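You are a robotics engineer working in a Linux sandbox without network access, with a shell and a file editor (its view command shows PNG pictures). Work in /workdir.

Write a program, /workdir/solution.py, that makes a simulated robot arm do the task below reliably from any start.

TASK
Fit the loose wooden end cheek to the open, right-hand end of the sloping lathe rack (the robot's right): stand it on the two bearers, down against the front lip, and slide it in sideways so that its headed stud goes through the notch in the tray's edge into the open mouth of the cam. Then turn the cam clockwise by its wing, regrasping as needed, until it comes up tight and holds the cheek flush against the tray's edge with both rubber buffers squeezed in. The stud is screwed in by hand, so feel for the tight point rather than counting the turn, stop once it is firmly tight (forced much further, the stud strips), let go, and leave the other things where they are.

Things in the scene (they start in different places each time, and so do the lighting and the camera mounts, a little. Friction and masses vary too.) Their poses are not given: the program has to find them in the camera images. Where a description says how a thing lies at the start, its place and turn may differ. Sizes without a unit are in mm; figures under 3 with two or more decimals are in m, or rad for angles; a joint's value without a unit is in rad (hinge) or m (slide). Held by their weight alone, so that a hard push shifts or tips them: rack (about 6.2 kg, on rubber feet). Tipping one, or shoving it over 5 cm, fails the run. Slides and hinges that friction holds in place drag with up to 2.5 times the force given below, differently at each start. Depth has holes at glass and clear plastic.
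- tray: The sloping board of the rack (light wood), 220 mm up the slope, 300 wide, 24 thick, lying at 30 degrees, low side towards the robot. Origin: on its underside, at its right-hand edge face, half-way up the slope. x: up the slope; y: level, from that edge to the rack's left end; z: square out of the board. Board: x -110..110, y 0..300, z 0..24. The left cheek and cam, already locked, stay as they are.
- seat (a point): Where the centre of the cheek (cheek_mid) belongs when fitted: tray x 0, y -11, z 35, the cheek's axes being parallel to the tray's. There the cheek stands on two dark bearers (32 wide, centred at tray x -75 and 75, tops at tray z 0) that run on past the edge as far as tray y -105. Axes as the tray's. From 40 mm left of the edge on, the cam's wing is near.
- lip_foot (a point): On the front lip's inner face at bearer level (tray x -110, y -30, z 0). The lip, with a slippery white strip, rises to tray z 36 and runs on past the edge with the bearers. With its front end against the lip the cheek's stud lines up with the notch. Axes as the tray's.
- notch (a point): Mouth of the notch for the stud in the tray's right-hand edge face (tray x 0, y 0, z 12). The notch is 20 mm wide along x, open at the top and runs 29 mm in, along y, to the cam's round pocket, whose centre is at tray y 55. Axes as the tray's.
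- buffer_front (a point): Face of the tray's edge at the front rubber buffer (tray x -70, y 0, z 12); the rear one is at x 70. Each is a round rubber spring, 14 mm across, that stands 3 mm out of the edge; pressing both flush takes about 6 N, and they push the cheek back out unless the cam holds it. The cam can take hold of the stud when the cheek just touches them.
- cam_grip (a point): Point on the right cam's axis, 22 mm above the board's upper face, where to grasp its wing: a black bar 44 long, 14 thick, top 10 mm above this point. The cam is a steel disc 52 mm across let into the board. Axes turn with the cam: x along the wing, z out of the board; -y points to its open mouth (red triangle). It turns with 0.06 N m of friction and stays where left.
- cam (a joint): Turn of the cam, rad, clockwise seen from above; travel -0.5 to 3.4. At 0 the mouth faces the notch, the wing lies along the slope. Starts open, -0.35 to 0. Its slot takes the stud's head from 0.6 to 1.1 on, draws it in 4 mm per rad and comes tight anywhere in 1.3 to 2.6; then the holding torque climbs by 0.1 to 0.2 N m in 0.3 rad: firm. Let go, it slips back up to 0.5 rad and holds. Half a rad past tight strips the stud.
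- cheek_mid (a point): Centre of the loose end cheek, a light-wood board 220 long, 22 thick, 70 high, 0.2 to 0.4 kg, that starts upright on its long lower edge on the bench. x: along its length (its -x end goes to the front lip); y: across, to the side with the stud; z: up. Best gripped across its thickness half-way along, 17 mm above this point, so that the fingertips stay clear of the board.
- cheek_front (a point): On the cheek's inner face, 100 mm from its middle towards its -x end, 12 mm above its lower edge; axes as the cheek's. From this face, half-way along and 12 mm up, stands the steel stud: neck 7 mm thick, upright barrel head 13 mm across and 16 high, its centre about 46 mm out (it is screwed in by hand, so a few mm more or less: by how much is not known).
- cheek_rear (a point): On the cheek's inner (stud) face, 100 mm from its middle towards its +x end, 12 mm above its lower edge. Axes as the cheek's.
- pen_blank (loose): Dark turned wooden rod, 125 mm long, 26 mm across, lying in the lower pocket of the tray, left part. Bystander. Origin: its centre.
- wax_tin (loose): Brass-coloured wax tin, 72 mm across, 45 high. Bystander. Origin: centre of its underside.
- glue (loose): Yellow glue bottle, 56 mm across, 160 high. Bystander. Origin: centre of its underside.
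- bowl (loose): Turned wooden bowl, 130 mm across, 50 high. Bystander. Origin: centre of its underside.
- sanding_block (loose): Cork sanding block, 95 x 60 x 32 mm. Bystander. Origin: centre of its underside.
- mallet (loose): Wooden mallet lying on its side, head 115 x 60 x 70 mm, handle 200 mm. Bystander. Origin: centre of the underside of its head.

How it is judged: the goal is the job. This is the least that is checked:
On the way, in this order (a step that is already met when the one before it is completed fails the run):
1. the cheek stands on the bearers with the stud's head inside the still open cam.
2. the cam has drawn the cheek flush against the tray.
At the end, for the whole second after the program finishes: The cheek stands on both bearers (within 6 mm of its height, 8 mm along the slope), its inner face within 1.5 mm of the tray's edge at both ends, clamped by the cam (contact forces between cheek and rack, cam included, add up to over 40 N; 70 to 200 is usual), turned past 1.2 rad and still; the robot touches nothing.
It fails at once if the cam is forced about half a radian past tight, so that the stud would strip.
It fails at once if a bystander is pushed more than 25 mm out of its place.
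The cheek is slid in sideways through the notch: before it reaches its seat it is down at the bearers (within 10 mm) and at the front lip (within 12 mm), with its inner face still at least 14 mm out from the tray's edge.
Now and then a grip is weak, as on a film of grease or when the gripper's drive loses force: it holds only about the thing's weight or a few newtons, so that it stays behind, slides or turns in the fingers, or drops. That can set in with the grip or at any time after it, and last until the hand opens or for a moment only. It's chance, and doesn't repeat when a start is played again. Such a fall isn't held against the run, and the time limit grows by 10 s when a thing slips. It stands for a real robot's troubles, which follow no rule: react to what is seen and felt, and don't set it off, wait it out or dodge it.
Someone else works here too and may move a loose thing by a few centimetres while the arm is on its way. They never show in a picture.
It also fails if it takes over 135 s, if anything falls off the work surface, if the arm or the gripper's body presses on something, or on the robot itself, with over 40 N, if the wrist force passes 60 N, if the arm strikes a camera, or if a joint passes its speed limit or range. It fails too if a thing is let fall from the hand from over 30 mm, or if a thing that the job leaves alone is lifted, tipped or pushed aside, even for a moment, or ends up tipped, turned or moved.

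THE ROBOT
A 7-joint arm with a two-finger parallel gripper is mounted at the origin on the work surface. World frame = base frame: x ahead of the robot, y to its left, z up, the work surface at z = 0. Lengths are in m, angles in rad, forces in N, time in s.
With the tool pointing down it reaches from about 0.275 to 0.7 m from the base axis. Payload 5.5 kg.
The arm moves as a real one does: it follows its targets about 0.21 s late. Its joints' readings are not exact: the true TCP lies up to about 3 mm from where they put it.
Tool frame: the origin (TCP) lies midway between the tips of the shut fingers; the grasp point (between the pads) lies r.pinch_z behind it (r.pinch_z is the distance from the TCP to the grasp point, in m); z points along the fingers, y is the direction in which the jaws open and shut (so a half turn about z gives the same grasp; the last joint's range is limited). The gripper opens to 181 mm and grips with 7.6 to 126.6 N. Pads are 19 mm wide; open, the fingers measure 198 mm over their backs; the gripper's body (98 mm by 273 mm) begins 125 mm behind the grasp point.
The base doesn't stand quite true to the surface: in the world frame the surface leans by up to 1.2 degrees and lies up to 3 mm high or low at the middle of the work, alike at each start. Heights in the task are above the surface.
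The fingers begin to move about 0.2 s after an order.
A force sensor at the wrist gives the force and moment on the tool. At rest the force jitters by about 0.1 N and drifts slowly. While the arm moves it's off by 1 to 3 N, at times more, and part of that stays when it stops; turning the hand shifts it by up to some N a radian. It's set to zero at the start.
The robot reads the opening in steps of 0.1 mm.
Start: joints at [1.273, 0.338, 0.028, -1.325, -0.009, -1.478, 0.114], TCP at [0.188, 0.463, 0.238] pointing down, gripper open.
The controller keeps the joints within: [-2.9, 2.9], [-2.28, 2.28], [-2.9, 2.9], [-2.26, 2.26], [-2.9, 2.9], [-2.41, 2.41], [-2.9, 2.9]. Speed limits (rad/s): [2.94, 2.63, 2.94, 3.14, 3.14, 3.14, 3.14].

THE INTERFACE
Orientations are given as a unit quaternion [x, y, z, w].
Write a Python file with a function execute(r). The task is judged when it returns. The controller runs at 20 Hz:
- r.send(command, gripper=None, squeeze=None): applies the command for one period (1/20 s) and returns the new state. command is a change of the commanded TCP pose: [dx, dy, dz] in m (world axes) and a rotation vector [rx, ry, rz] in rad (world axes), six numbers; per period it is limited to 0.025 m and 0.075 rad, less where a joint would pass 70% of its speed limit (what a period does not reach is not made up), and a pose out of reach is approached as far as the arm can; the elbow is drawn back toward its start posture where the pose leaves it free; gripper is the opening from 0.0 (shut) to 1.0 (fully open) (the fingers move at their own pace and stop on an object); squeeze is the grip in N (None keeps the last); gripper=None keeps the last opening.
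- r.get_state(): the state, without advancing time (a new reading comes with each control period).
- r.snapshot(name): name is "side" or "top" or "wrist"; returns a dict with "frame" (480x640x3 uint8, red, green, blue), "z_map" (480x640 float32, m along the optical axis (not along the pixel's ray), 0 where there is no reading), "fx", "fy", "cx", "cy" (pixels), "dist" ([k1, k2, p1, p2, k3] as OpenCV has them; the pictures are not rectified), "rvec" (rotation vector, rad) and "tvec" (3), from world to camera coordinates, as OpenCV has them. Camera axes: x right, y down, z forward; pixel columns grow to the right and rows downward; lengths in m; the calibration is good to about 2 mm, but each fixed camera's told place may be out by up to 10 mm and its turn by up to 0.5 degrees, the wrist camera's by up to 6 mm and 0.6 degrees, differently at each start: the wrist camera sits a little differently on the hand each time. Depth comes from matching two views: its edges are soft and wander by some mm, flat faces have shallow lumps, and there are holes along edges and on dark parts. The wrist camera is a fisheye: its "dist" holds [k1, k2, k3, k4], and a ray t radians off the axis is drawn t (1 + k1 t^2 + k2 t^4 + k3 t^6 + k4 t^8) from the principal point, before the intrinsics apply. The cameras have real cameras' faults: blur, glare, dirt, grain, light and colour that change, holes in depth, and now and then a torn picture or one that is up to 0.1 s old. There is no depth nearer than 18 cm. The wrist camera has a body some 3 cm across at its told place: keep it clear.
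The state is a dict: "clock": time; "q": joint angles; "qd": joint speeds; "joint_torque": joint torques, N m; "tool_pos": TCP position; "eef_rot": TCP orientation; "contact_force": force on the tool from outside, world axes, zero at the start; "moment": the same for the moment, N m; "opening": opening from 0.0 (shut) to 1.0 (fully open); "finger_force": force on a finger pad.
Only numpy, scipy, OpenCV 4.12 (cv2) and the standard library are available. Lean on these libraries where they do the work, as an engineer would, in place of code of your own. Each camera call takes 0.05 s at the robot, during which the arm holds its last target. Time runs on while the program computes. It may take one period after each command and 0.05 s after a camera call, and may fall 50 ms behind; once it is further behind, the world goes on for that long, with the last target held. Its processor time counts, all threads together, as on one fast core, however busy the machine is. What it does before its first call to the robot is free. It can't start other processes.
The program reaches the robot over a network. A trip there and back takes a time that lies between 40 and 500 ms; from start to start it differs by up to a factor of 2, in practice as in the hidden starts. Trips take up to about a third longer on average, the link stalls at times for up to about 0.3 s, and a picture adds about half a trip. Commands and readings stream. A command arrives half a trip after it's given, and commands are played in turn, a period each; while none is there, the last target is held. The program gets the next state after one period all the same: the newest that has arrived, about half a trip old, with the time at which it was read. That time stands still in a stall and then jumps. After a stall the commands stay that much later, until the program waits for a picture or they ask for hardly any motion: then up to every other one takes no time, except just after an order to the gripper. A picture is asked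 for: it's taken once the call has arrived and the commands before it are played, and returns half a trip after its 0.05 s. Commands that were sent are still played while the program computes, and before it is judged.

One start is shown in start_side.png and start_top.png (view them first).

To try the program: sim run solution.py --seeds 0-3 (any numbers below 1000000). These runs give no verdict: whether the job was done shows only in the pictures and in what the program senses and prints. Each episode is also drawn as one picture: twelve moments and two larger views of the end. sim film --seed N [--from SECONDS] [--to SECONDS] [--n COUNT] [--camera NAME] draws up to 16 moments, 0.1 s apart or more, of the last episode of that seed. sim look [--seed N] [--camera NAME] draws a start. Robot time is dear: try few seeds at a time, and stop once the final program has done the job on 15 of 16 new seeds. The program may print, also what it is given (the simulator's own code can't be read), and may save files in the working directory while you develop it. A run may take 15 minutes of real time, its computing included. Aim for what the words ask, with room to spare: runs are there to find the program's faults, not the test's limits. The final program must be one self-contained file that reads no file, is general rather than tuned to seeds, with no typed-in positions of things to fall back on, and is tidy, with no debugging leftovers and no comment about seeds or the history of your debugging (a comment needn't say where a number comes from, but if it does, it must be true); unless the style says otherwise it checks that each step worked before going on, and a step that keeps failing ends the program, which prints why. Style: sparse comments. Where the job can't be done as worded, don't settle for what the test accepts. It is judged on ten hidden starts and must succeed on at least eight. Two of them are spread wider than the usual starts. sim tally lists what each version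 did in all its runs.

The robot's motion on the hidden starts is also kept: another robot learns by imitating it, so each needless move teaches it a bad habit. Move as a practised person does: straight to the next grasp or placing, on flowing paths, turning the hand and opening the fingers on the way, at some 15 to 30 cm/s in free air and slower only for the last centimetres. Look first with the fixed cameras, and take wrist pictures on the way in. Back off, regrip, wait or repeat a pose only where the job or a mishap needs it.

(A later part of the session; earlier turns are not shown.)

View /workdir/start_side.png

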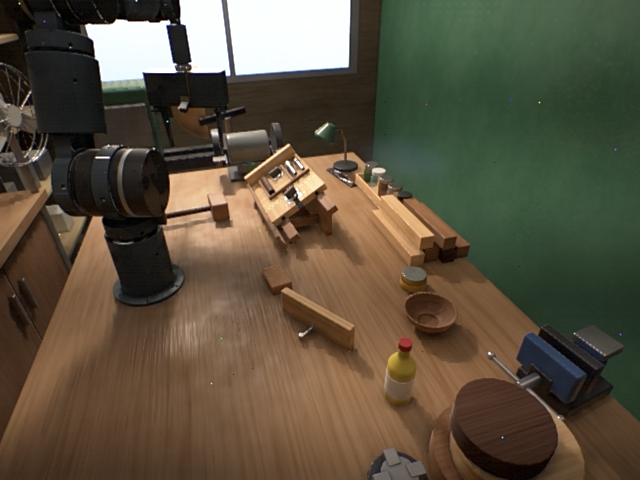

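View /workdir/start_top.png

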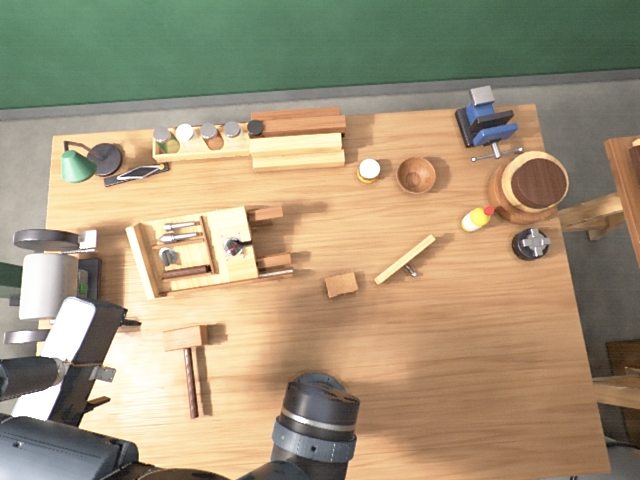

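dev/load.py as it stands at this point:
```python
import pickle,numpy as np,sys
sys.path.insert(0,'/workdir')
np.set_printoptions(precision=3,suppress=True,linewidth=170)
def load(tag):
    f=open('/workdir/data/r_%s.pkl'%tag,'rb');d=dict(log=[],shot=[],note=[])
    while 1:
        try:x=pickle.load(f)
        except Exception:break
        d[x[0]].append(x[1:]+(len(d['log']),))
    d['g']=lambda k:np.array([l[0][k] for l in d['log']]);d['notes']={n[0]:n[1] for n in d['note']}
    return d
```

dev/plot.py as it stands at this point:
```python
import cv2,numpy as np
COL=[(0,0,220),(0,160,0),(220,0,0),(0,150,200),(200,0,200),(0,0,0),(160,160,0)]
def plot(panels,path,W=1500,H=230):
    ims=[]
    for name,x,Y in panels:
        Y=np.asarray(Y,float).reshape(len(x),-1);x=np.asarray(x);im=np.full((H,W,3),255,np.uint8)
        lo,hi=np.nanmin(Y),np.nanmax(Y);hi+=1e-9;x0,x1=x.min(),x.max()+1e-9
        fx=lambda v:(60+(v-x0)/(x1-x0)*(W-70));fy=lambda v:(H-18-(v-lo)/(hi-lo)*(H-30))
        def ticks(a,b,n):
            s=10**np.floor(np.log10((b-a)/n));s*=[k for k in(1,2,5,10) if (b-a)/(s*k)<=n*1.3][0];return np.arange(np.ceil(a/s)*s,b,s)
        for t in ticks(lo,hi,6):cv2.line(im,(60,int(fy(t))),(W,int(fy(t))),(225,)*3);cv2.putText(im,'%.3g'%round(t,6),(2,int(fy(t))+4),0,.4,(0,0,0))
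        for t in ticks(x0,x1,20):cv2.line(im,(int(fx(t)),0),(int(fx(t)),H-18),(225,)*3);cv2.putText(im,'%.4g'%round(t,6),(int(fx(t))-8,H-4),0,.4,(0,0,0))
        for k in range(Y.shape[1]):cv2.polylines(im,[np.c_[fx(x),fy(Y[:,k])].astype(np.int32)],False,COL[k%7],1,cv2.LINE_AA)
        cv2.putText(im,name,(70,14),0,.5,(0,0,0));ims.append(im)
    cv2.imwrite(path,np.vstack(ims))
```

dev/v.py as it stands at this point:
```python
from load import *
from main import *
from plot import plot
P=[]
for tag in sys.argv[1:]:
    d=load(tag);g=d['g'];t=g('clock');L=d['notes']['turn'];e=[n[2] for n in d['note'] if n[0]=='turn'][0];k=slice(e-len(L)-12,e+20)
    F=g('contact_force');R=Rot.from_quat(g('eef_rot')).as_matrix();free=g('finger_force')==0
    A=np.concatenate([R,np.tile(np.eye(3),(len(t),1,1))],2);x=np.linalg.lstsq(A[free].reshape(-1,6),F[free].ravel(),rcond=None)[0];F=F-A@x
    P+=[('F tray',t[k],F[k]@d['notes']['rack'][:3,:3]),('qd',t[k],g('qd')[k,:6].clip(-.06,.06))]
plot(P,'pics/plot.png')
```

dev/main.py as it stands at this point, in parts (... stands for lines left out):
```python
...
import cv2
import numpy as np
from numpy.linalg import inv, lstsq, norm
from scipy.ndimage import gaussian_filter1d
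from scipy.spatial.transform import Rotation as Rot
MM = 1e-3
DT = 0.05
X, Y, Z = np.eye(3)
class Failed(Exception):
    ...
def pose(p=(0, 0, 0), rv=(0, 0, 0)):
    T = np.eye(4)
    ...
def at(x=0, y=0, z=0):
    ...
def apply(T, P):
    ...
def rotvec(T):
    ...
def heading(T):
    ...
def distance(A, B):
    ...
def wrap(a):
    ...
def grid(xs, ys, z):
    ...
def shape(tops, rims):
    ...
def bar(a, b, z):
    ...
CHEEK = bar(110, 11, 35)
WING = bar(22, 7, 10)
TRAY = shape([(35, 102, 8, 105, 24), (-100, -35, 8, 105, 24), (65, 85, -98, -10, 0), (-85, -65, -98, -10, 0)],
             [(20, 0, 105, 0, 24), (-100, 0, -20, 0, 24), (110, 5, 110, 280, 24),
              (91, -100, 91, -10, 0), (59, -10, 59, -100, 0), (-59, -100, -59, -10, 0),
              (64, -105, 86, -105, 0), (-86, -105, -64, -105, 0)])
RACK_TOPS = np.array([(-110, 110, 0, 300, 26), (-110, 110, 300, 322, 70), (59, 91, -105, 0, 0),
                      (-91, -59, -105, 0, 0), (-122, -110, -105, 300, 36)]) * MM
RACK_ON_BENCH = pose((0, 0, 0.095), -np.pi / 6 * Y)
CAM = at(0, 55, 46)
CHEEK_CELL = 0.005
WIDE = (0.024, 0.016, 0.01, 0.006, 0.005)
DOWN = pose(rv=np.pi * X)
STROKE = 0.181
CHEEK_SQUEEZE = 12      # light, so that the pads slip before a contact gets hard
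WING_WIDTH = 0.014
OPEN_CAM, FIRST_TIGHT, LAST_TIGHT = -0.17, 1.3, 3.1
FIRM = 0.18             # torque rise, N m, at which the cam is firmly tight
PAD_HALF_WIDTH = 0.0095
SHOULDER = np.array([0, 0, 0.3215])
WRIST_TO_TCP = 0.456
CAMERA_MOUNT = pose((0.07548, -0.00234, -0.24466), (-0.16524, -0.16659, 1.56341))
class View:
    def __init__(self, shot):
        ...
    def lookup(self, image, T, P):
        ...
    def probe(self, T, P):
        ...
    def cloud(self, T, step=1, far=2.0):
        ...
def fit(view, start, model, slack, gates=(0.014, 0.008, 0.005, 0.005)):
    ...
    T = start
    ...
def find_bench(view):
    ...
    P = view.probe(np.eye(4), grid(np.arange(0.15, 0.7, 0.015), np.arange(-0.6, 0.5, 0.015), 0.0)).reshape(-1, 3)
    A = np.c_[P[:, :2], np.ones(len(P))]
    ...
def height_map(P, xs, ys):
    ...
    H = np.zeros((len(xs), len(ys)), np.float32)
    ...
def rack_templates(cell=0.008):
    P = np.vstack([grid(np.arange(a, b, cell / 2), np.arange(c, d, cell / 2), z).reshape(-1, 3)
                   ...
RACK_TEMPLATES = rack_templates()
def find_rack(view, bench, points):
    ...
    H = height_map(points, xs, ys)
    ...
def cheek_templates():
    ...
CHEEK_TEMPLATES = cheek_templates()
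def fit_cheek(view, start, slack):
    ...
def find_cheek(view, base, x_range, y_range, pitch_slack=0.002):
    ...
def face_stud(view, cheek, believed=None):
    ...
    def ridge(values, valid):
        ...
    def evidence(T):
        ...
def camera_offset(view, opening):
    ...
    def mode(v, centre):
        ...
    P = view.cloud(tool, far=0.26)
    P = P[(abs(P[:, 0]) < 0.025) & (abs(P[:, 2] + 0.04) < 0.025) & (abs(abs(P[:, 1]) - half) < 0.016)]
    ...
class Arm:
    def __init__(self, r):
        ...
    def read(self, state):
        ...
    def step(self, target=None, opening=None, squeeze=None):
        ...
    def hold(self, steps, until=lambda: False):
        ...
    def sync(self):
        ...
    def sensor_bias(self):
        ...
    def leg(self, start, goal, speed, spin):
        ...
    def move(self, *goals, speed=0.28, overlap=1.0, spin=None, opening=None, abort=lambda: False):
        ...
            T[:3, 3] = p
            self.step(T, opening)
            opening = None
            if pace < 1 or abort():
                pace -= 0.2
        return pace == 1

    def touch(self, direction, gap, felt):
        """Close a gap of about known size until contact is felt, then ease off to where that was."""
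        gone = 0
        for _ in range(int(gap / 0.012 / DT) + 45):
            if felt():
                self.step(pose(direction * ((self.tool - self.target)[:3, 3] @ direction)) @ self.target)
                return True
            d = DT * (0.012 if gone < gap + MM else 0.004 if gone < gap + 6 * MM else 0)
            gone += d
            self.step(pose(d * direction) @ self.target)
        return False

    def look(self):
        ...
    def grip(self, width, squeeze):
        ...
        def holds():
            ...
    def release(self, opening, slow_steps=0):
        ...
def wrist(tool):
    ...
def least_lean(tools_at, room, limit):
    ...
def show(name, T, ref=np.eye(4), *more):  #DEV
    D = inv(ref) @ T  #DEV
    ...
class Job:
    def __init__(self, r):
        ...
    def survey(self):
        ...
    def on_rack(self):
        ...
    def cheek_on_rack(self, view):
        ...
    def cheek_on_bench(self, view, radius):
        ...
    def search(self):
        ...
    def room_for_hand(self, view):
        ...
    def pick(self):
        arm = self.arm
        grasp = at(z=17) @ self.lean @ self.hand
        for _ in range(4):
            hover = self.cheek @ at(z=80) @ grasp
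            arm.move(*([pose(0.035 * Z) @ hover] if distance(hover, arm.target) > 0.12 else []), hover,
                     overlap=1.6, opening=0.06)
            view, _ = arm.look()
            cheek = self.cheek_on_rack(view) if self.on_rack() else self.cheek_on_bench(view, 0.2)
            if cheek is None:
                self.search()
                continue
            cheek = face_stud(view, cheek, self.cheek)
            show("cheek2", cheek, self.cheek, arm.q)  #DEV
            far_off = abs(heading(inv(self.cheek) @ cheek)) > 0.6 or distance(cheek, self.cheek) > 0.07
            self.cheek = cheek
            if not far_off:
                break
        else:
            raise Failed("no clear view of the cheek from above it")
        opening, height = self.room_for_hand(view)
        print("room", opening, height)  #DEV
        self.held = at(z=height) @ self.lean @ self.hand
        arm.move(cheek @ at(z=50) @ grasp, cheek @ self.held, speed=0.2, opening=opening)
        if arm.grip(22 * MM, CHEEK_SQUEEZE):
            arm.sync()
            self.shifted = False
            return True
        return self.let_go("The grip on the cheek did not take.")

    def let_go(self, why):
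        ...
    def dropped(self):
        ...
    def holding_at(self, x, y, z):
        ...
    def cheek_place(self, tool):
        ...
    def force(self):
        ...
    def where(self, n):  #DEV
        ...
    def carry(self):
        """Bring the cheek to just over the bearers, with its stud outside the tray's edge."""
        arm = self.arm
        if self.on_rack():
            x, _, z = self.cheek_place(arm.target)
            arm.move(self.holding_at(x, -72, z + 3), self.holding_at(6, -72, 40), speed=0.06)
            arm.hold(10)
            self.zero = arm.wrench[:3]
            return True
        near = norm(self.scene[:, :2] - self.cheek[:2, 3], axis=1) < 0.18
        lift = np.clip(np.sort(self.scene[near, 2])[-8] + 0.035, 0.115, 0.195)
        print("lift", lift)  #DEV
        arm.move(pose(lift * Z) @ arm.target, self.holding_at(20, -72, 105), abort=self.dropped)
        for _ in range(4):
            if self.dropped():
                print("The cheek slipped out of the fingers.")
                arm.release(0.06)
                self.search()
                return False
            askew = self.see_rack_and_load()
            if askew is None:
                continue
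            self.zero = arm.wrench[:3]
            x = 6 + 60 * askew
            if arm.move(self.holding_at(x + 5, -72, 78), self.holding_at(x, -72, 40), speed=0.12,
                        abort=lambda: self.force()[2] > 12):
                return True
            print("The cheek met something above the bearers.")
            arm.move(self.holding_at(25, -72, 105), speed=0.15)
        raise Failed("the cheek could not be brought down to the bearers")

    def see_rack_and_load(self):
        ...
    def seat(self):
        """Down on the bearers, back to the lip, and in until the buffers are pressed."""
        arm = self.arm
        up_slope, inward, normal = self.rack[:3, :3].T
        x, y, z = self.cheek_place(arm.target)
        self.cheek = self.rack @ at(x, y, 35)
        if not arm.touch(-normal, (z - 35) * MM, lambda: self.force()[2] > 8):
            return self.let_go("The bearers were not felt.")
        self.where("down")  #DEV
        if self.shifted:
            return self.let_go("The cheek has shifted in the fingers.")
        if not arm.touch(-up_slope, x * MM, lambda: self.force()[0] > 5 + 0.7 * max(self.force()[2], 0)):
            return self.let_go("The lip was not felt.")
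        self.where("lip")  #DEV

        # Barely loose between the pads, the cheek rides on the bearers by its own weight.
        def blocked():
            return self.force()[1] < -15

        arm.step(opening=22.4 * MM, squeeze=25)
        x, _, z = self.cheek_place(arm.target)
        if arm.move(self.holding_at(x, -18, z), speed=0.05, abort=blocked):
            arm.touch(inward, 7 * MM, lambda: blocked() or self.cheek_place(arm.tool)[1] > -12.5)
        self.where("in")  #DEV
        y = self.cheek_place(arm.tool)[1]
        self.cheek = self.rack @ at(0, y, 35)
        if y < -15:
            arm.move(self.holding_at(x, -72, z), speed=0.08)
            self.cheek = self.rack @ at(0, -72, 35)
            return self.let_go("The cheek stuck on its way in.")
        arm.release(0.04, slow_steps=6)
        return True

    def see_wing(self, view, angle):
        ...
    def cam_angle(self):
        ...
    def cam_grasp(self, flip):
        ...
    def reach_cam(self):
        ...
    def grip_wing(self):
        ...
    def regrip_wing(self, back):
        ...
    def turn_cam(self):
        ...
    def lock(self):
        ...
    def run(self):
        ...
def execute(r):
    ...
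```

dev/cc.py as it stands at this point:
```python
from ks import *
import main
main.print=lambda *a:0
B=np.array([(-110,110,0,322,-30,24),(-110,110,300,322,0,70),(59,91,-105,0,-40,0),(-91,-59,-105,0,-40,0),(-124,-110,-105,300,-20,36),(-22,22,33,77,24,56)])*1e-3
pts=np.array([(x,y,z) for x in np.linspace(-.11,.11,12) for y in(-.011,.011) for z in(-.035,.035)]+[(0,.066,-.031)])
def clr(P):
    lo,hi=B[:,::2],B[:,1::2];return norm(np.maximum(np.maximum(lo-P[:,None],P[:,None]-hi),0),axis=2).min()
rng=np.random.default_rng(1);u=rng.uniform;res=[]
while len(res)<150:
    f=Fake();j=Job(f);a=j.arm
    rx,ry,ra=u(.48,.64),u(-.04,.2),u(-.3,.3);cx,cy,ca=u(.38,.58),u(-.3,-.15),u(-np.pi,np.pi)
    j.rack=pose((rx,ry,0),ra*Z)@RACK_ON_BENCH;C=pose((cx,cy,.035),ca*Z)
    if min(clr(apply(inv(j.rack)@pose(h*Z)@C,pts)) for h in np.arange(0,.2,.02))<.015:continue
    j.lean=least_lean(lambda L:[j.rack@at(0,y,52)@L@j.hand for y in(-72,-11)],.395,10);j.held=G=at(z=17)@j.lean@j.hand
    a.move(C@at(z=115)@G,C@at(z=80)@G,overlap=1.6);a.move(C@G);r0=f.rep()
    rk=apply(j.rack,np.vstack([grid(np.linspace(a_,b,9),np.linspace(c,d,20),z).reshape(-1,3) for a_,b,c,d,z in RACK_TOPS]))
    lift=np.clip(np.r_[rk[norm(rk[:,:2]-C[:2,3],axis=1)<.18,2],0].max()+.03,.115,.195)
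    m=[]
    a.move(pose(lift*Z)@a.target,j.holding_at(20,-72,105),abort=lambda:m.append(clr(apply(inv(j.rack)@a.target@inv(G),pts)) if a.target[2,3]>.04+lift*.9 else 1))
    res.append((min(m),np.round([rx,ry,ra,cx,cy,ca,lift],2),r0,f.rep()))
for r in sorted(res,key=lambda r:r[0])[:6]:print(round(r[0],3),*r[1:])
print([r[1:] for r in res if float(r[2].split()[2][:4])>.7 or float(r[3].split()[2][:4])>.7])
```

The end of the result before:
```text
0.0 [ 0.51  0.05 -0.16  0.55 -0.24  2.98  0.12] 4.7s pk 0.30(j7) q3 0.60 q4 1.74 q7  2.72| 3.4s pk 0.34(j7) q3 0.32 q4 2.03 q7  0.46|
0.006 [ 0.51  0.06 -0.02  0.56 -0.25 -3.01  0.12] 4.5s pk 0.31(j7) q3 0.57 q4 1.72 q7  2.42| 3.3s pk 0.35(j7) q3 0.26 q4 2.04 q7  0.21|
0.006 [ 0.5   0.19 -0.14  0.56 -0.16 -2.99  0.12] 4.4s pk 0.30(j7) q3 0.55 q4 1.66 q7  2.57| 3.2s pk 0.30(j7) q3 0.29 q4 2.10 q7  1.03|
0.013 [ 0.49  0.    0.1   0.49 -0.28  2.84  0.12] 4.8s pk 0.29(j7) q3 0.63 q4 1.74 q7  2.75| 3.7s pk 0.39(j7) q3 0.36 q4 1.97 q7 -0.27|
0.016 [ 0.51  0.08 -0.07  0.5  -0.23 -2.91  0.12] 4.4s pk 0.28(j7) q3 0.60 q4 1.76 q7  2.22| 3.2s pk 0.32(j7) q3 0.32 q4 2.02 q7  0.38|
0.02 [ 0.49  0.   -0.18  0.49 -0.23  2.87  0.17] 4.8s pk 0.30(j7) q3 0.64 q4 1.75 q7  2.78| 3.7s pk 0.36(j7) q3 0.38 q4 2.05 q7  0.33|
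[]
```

```bash
cd /workdir; python3 - <<'E'
s=open('dev/main.py').read()
a=s[s.index("        near = norm(self.scene"):s.index("        for _ in range(4):\n            if self.dropped()")]
s=s.replace(a,'''        hover = self.holding_at(20, -72, 110)
        path = np.linspace(self.cheek[:2, 3], hover[:2, 3], 5)[:3]
        near = norm(self.scene[:, None, :2] - path, axis=2).min(1) < 0.17
        lift = np.clip(np.sort(self.scene[near, 2])[-8] + 0.03, 0.115, 0.195)
        print("lift", lift)  #DEV
        arm.move(pose(lift * Z) @ arm.target, hover, abort=self.dropped)
''')
s=s.replace("arm.move(self.holding_at(25, -72, 105), speed=0.15)","arm.move(self.holding_at(25, -72, 110), speed=0.15)")
open('dev/main.py','w').write(s)
s=open('dev/cc.py').read()
s=s.replace("norm(rk[:,:2]-C[:2,3],axis=1)<.18,2],0].max()+.03","norm(rk[:,None,:2]-np.linspace(C[:2,3],j.holding_at(20,-72,110)[:2,3],5)[:3],axis=2).min(1)<.16,2],0].max()+.025").replace("20,-72,105","20,-72,110").replace("<150","<300")
open('dev/cc.py','w').write(s)
E
python3 dev/cc.py
cat > dev/faults.py <<'E'

FAULT = "@F"
_Job = Job
class Job(_Job):
    once = True
    def fire(s):
        o, s.once = s.once, False
        return o
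    def carry(s):
        if FAULT == "askew" and s.fire():
            a = s.arm; a.release(0.04); a.move(s.cheek @ at(8, 0, 24) @ pose(rv=-0.3 * Y) @ s.hand); a.grip(0.022, 12)
        return _Job.carry(s)
    def seat(s):
        if FAULT == "short" and s.fire():
            real = s.arm.release
            def rel(*a, **k):
                s.arm.release = real; s.arm.move(pose(-0.009 * s.rack[:3, 1]) @ s.arm.target); s.arm.hold(8); real(*a, **k)
            s.arm.release = rel
        return _Job.seat(s)
    def reach_cam(s):
        if FAULT == "noflip": s.arm.q = s.arm.q * 0
        return _Job.reach_cam(s)
    def turn_cam(s):
        if FAULT == "wing":
            real = s.arm.step; n = [0]
            def step(t=None, opening=None, squeeze=None):
                n[0] += 1
                real(t, 0.019 if n[0] in (75, 190) else opening, squeeze)
            s.arm.step = step
        return _Job.turn_cam(s)
E
cat > dev/fault.sh <<'E'
cd /workdir; (cat dev/main.py; sed "s/@F/$1/" dev/faults.py; cat dev/wrap.py) > dev/faulty.py; sim run dev/faulty.py --seeds $2 | grep -vE '^\s+(stud|lean|printed)|drawn' | sed 's/(forces smoothed.*limit)//'
E
sh dev/fault.sh askew 32; sh dev/fault.sh short 35
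```

```text
0.015 [ 0.51  0.05 -0.16  0.55 -0.24  2.98  0.17] 4.7s pk 0.30(j7) q3 0.60 q4 1.74 q7  2.72| 3.6s pk 0.34(j7) q3 0.32 q4 2.03 q7  0.46|
0.02 [ 0.49  0.04 -0.15  0.53 -0.25 -2.59  0.17] 4.2s pk 0.30(j1) q3 0.57 q4 1.75 q7  1.90| 3.1s pk 0.34(j7) q3 0.25 q4 2.06 q7  0.36|
0.021 [ 0.5   0.05 -0.1   0.55 -0.24 -2.63  0.17] 4.2s pk 0.30(j7) q3 0.56 q4 1.73 q7  1.99| 3.1s pk 0.35(j7) q3 0.23 q4 2.04 q7  0.33|
0.021 [ 0.49  0.1  -0.27  0.48 -0.22  2.84  0.17] 4.8s pk 0.30(j7) q3 0.65 q4 1.75 q7  2.83| 3.6s pk 0.29(j7) q3 0.50 q4 2.05 q7  0.88|
0.021 [ 0.49  0.   -0.18  0.49 -0.23  2.87  0.17] 4.8s pk 0.30(j7) q3 0.64 q4 1.75 q7  2.78| 3.7s pk 0.36(j7) q3 0.38 q4 2.04 q7  0.33|
0.025 [ 0.51  0.08 -0.24  0.48 -0.18  3.13  0.17] 4.5s pk 0.30(j7) q3 0.62 q4 1.75 q7  2.57| 3.4s pk 0.31(j7) q3 0.38 q4 2.04 q7  0.74|
[]
seed 32: ran (45.54 s, 0.13 s of it while the program computed)
  peaks : {'wrist_N': 24.2, 'joint_speed': 0.67}
    tag 076951
    find 0.87
    fit_cheek 0.0 0.76 0.91
    rack [621.6 154.5 104.2] [  0.2 -31.4  -4.1]
    cheek [ 493.4 -286.3   33.7] [ 0.1 -1.1 76.4]
    find 0.72
    fit_cheek -0.034 0.76 0.74
    cheek2 [-12.7  -5.8   1.5] [-0.1  0.2 -0.2] [-0.37  0.6  -0.13 -1.28  0.1  -1.26 -1.85]
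    room 0.06 17
    grip 0.02206950895819509 11.887528002262115
    grip 0.021964416058394158 11.927801370620728
    lift 0.115
    rack2 [  2.4 -13.4  -3.8] [-0.5  0.4 -0.3] 0.54 0.58 [ 0.43  0.06 -0.03 -2.01 -0.4  -0.59  0.75]
    fit_cheek -0.014 0.59 0.41
    inhand [-18.3  -0.5  -3. ] [ 0.  17.5 -0. ]
    wing [-0.4 -0.5 -0.3] [-0.  -0.  16.6] 0.95 1.0
    down [ 20.6 -72.8  34.1] [-5.9  1.4 25.6] 15.9833
    The cheek has shifted in the fingers.
    find 0.71
    fit_cheek -0.002 0.7 0.64
    cheek2 [-22.6   4.4  -0.3] [-0.   0.1 -0.3] [ 0.65  0.14 -0.29 -1.93 -0.3  -0.6   0.66]
    room 0.04 17
    grip 0.021964416058394158 11.98704019188881
    down [  5.9 -72.1  34.8] [-2.5  2.8 26.6] 22.4583
    lip [ -0.2 -71.5  36.1] [ 6.4 -0.4  0.4] 24.0167
    in [  0.1 -12.   35.4] [ 0.4 -3.   6.9] 27.025
    fit_cheek 0.0 0.78 0.72
    wing [-0.1 -1.1 -0.4] [-0.   0.  14.1] 1.0 1.0
    cheek3 [  1.9 -13.   35.1] [ 0.66    0.2314 -0.0245 -1.9494 -0.5897 -0.6134 -2.2858]
    grip 0.014397727272727272 14.521864503622055
    tight 1.941646625770644 1.9928296894039235 0.1727165534262475 [ 1.068   0.592  -0.6285 -1.7399  0.0236 -0.458  -0.535 ]
    wing [ 1.2  0.8 -0.5] [   0.     0.  -111.6] 1.0 1.0
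    Cheek fitted: the cam came firm at 1.99 rad and holds at 1.95 rad.
1 run
seed 35: ran (59.83 s, 0.22 s of it while the program computed)
  peaks : {'wrist_N': 24.45, 'joint_speed': 0.38}; upsets: ['cheek was moved 22 mm at 3.3 s']
    tag 060549
    find 0.92
    fit_cheek -0.002 0.86 0.94
    rack [567.7 160.6 107.5] [  3.7 -31.3  11.5]
    cheek [ 554.6 -190.    40.9] [ 0.5 -1.1 13.2]
    find 0.72
    fit_cheek 0.0 0.82 0.75
    cheek2 [  1.4 -21.3  -5.1] [ 0.2 -0.   0.7] [-0.16  0.65 -0.17 -1.19  0.11 -1.31 -0.55]
    room 0.06 17
    grip 0.02206950895819509 11.914385855197906
    lift 0.115
    rack2 [ 0.1 -0.7 -8. ] [-0.2  0.4  0.3] 0.59 0.61 [ 0.33 -0.01 -0.06 -2.01 -0.04 -0.61  0.08]
    fit_cheek 0.0 0.62 0.41
    inhand [-0.6  0.7  1.8] [-0.  0.  0.]
    wing [-0.   0.3  0.2] [-0.  -0.  17.1] 0.95 0.96
    down [  3.5 -72.1  34.4] [-4.1  1.2 23.7] 11.725
    lip [  0.8 -71.7  35.3] [ 7.2 -0.6  0.1] 13.0833
    in [  0.6 -12.   35. ] [ 6.8 -5.3  8. ] 16.0333
    fit_cheek 0.0 0.82 0.76
    wing [ 0.7  0.3 -0.1] [-0.   0.  16.9] 1.0 1.0
    cheek3 [  0.2 -20.4  35.2] [ 0.7533  0.0762 -0.1175 -2.1243 -0.4578 -0.4779 -2.6515]
    The cheek is not at the buffers.
    find 0.84
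    fit_cheek 0.0 0.83 0.75
    cheek2 [-0.9  1.2 -0.3] [0.  0.2 0.3] [ 0.89  0.06 -0.45 -2.01 -0.17 -0.57  0.37]
    room 0.04 17
    grip 0.02217460185799602 12.004097253084183
    down [  6.1 -71.8  34. ] [-0.5  2.8 24.5] 30.4333
    The lip was not felt.
    find 0.8
    fit_cheek -0.002 0.81 0.73
    cheek2 [-6.3  2.6 -1.2] [0.  0.1 0.1] [ 0.59  0.04 -0.32 -1.98 -0.03 -0.59  0.09]
    room 0.04 17
    grip 0.02217460185799602 14.90729033946991
    down [  1.1 -71.8  35.1] [-3.2  1.  22.6] 39.0667
    lip [ -0.2 -71.2  36. ] [5.8 0.  0.3] 41.075
    in [  0.1 -11.7  35.9] [  1.4 -10.   10.6] 44.0833
    fit_cheek 0.0 0.8 0.64
    wing [ 1.  -0.1 -0.2] [-0.   0.  16.1] 1.0 1.0
    cheek3 [ -0.4 -12.9  35.3] [ 0.7579  0.0802 -0.1283 -2.1239 -0.4502 -0.4725 -2.6582]
    grip 0.013977355673523557 14.928846806287766
    tight 1.6235906114239225 1.6617991107143864 0.17157259324467275 [ 1.1689  0.4471 -0.679  -1.928   0.196  -0.3472 -1.2777]
    wing [0.3 1.6 0. ] [ -0.    0.  -93.4] 1.0 1.0
    Cheek fitted: the cam came firm at 1.66 rad and holds at 1.63 rad.
1 run
```

```bash
cd /workdir; cat > dev/v.py <<'E'
from load import *
from plot import plot
from main import *
d=load(sys.argv[1]);g=d['g'];t=g('clock');R=d['notes']['rack'];k=(t>float(sys.argv[2]))&(t<float(sys.argv[3]))
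P=apply(inv(R),g('tool_pos'))*1e3;F=g('contact_force')@R[:3,:3];F-=F[k][0]
C=np.cumsum([l[1][:3] for l in d['log']],0)@R[:3,:3]*1e3;C+=P[0]-C[0]
plot([('x',t[k],np.c_[P[k,0],C[k,0]]),('y',t[k],np.c_[P[k,1],C[k,1]]),('z',t[k],np.c_[P[k,2],C[k,2]].clip(0,50)),('F',t[k],F[k]),('open',t[k],g('opening')[k]*181)],'pics/plot.png')
E
python3 dev/v.py 060549 25.5 42
```

View /workdir/pics/plot.png

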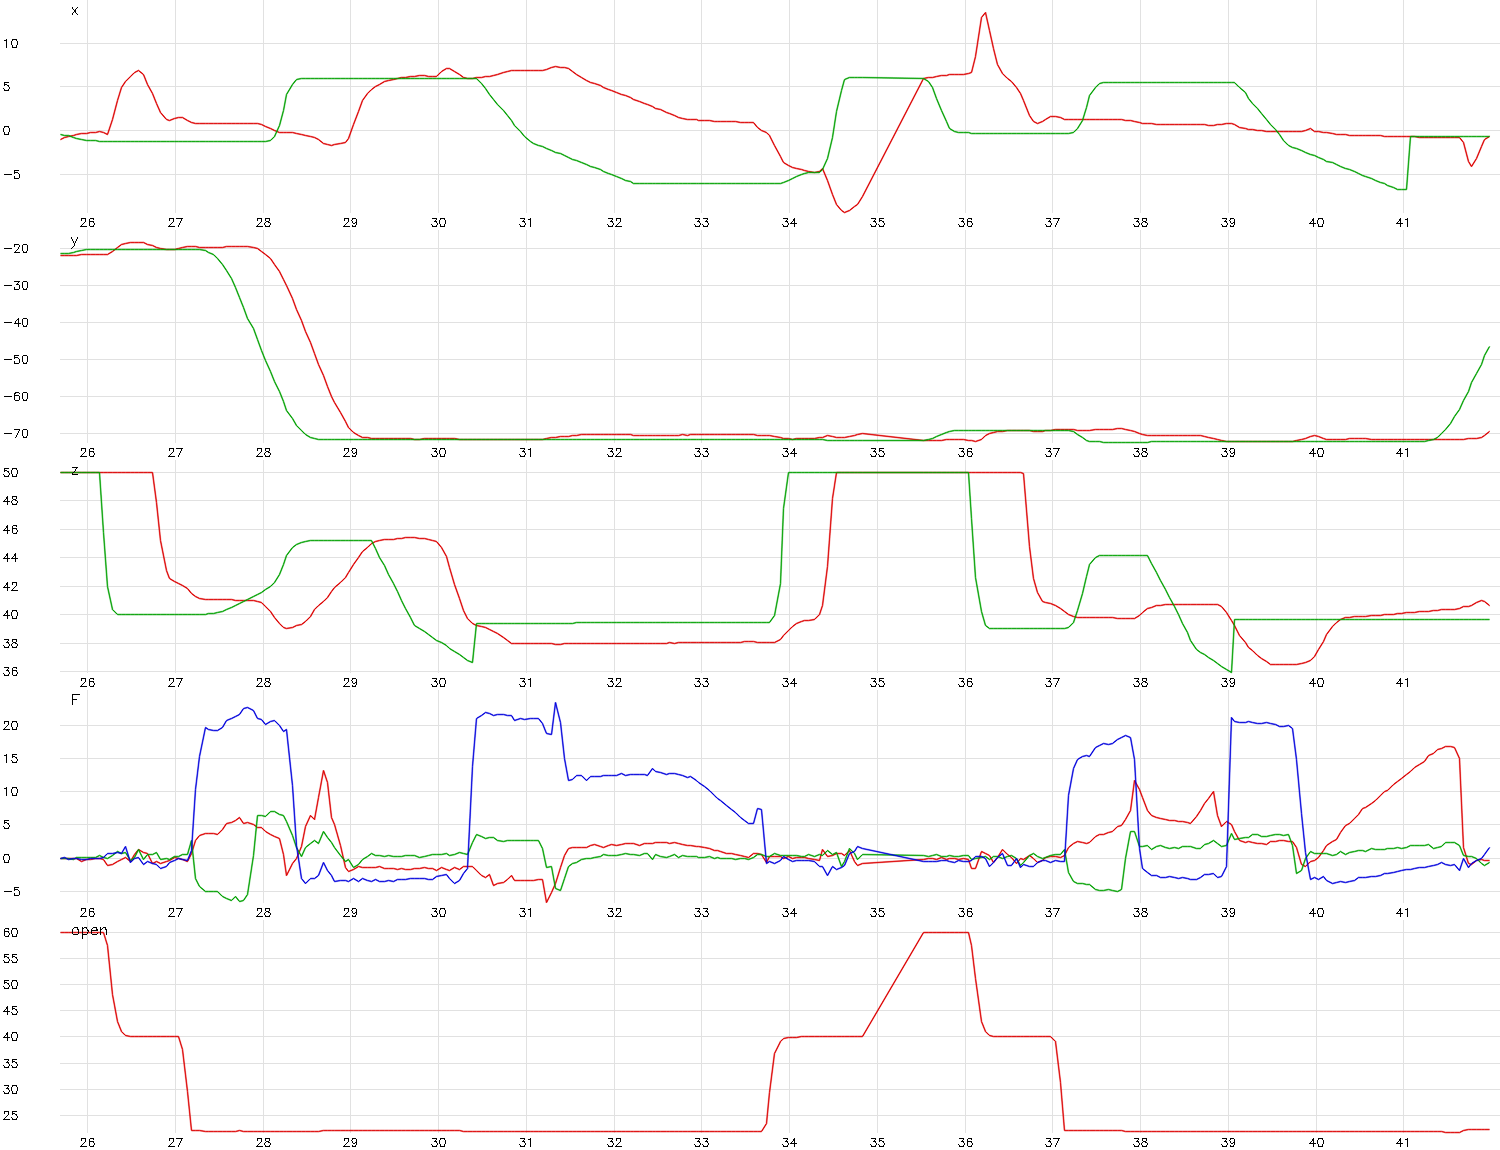

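```bash
cd /workdir; python3 - <<'E'
s=open('dev/main.py').read()
def rep(a,b):
    global s
    assert a in s,a
    s=s.replace(a,b)
rep("def touch(self, direction, gap, felt):","def touch(self, direction, gap, felt, ease=0.0):")
rep("then ease off to where that was.","then go back to `ease` short of there.")
rep("int(gap / 0.012 / DT) + 45","int(gap / 0.012 / DT) + 70")
rep("((self.tool - self.target)[:3, 3] @ direction))","((self.tool - self.target)[:3, 3] @ direction - ease))")
rep("gone < gap + 6 * MM","gone < gap + 8 * MM")
rep('''            if felt():
''','''            if (self.tool[:3, 3] - start) @ direction > gap + 5 * MM and not felt():
                break
            if felt():
''')
rep("        gone = 0\n","        start, gone = self.target[:3, 3], 0\n")
rep('''            if (self.tool[:3, 3] - start) @ direction > gap + 5 * MM and not felt():
                break
''','')
rep('''            d = DT * (0.012''','''            if (self.tool[:3, 3] - start) @ direction > gap + 6 * MM:
                break
            d = DT * (0.012''')
rep("lambda: self.force()[2] > 8):","lambda: self.force()[2] > 8, ease=MM):")
rep('''            arm.hold(10)
            self.zero = arm.wrench[:3]
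            return True
''','''            return True
''')
rep('''        opening, height = self.room_for_hand(view)
''','''        self.zero = arm.wrench[:3]
        opening, height = self.room_for_hand(view)
''')
rep('''        x, y, z = self.cheek_place(arm.target)
        self.cheek = self.rack @ at(x, y, 35)
''','''        x, y, z = self.cheek_place(arm.target)
        self.cheek = self.rack @ at(x, y, 35)
        arm.hold(30, until=lambda: self.force()[2] < 8)
''') if 0 else None
rep('''self.holding_at(6, -72, 40), speed=0.06)
''','''self.holding_at(6, -72, 40), speed=0.06)
            arm.hold(30, until=lambda: self.cheek_place(arm.tool)[2] > 37)
''')
open('dev/main.py','w').write(s)
E
sh dev/fault.sh wing 56 | tail -18; sh dev/fault.sh noflip 31 | tail -12
```

```text
    fit_cheek 0.0 0.59 0.44
    inhand [ 0.2 -0.   1.6] [-0.  -0.2 -0. ]
    wing [-1.2  0.1 -0. ] [-0.  -0.   3.6] 0.95 0.92
    down [  2.6 -71.6  34.8] [-3.4  4.  25.5] 11.0667
    lip [  0.7 -71.6  37. ] [8.3 1.2 1.3] 12.325
    in [  1.4 -12.   36.6] [10.5 -7.4 11.2] 15.1667
    fit_cheek 0.0 0.69 0.65
    wing [ 0.2 -1.3 -0.2] [0. 0. 3.] 1.0 1.0
    cheek3 [ -0.2 -13.3  34.8] [ 0.5486  0.0618 -0.1269 -2.1289 -0.3595 -0.4469 -2.5901]
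    grip 0.013977355673523557 15.03320261836052
    Taking a new grip on the wing.
    grip 0.015028284671532848 13.949922661995515
    Taking a new grip on the wing.
    grip 0.014397727272727272 14.421956688165665
    tight 2.471849947612506 2.513017790907779 0.18393413423567567 [ 0.8705  0.3599 -0.5496 -1.9642  0.1155 -0.343  -0.4661]
    wing [ 2.  -1.  -0.1] [   0.     0.  -140.7] 1.0 0.96
    Cheek fitted: the cam came firm at 2.51 rad and holds at 2.46 rad.
1 run
    lip [ -1.1 -71.6  35.5] [ 7.1 -0.3  1.9] 12.8333
    in [ -1.  -12.1  35.4] [-1.4 -2.1  5.7] 15.6833
    fit_cheek 0.0 0.55 0.52
    wing [ 0.3 -1.1 -0. ] [0.  0.  7.1] 1.0 1.0
    cheek3 [ -1.6 -13.5  34.7] [ 1.0667  0.051  -0.2013 -2.1836 -0.6807 -0.6613  1.2712]
    grip 0.013977355673523557 14.941670000553131
    Taking a new grip on the wing.
    grip 0.014187541473125414 14.423307627439499
    tight 2.2729521818676837 2.434499474919273 0.18859640521004323 [ 1.215   0.2522 -0.4492 -2.1671 -0.6669 -0.4469  0.5114]
    wing [-0.4 -1.   0.1] [  -0.    -0.  -137.8] 1.0 1.0
    Cheek fitted: the cam came firm at 2.43 rad and holds at 2.41 rad.
1 run
```

```bash
cd /workdir; python3 - <<'E'
import sys;sys.path.insert(0,'dev')
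from load import *
L=load('083259')['notes']['turn'];print(L[-45:])
E
```

```text
[[  1.756  -0.161   1.816  -2.554  -9.911   1.939  -0.069]
 [  1.777  -0.156   0.763  -3.227  -9.927   1.956  -0.066]
 [  1.789  -0.153   0.461  -3.34  -10.064   1.974  -0.068]
 [  1.81   -0.165   0.921  -3.82  -12.134   1.991  -0.068]
 [  1.827  -0.157   1.277  -4.439 -12.534   2.009  -0.067]
 [  1.848  -0.155   0.95   -4.824 -12.265   2.026  -0.061]
 [  1.862  -0.162   0.727  -4.76  -12.204   2.044  -0.055]
 [  1.88   -0.158   1.716  -4.692 -12.286   2.061  -0.052]
 [  1.897  -0.156   1.197  -5.186 -11.513   2.079  -0.047]
 [  1.918  -0.153   0.79   -5.962 -11.203   2.096  -0.039]
 [  1.932  -0.151  -0.23   -6.49  -10.869   2.114  -0.036]
 [  1.95   -0.14   -1.682  -6.771  -9.947   2.131  -0.03 ]
 [  1.967  -0.149  -3.359  -7.373  -9.325   2.149  -0.028]
 [  1.985  -0.153  -5.48   -8.546  -7.606   2.166  -0.029]
 [  2.003  -0.148  -8.004  -9.773  -5.914   2.184  -0.029]
 [  2.02   -0.147 -10.915 -10.773  -4.02    2.201  -0.028]
 [  2.038  -0.138 -12.298  -9.988  -2.586   2.219  -0.021]
 [  2.058  -0.142 -12.139 -10.712  -3.927   2.236  -0.015]
 [  2.076  -0.123 -11.722 -10.367  -3.805   2.254  -0.005]
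 [  2.093  -0.121 -11.208  -9.954  -3.676   2.271   0.001]
 [  2.108  -0.111 -11.069 -10.631  -3.187   2.289   0.014]
 [  2.128  -0.107 -10.877  -9.82   -3.321   2.306   0.019]
 [  2.142  -0.113 -10.27  -10.068  -3.136   2.324   0.023]
 [  2.163  -0.098  -9.968  -9.018  -3.495   2.341   0.027]
 [  2.177  -0.09   -9.479  -9.098  -4.203   2.359   0.033]
 [  2.195  -0.092  -8.589  -9.252  -4.791   2.376   0.042]
 [  2.212  -0.089  -7.701  -9.73   -5.526   2.394   0.046]
 [  2.23   -0.076  -7.538  -9.465  -5.829   2.411   0.053]
 [  2.25   -0.062  -6.597  -9.242  -6.73    2.426   0.063]
 [  2.214  -0.062   7.983   4.938   0.462   2.218   0.063]
 [  2.214  -0.062  13.024   8.453  -6.702   2.223   0.063]
 [  2.214  -0.062  19.568   7.612 -12.615   2.233   0.063]
 [  2.214  -0.062  22.152   8.448 -15.456   2.248   0.063]
 [  2.214  -0.062  21.16    9.44  -15.151   2.265   0.063]
 [  2.214  -0.062  20.095   9.662 -15.34    2.283   0.063]
 [  2.214  -0.062  19.628  10.12  -15.457   2.3     0.063]
 [  2.214  -0.062  19.329  10.344 -15.781   2.318   0.063]
 [  2.214  -0.062  19.498   8.868 -16.346   2.335   0.063]
 [  2.215  -0.062  19.015   9.32  -17.263   2.353   0.063]
 [  2.216  -0.062  19.638   9.806 -15.385   2.37    0.063]
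 [  2.22   -0.062  22.064  10.342 -10.247   2.388   0.063]
 [  2.231  -0.062  23.406  11.842   0.386   2.4     0.063]
 [  2.243  -0.062  22.547  11.592   2.074   2.411   0.063]
 [  2.255  -0.062  22.441  11.422   0.64    2.422   0.063]
 [  2.273   0.276  21.929  11.432   2.389   2.434   0.189]]
```

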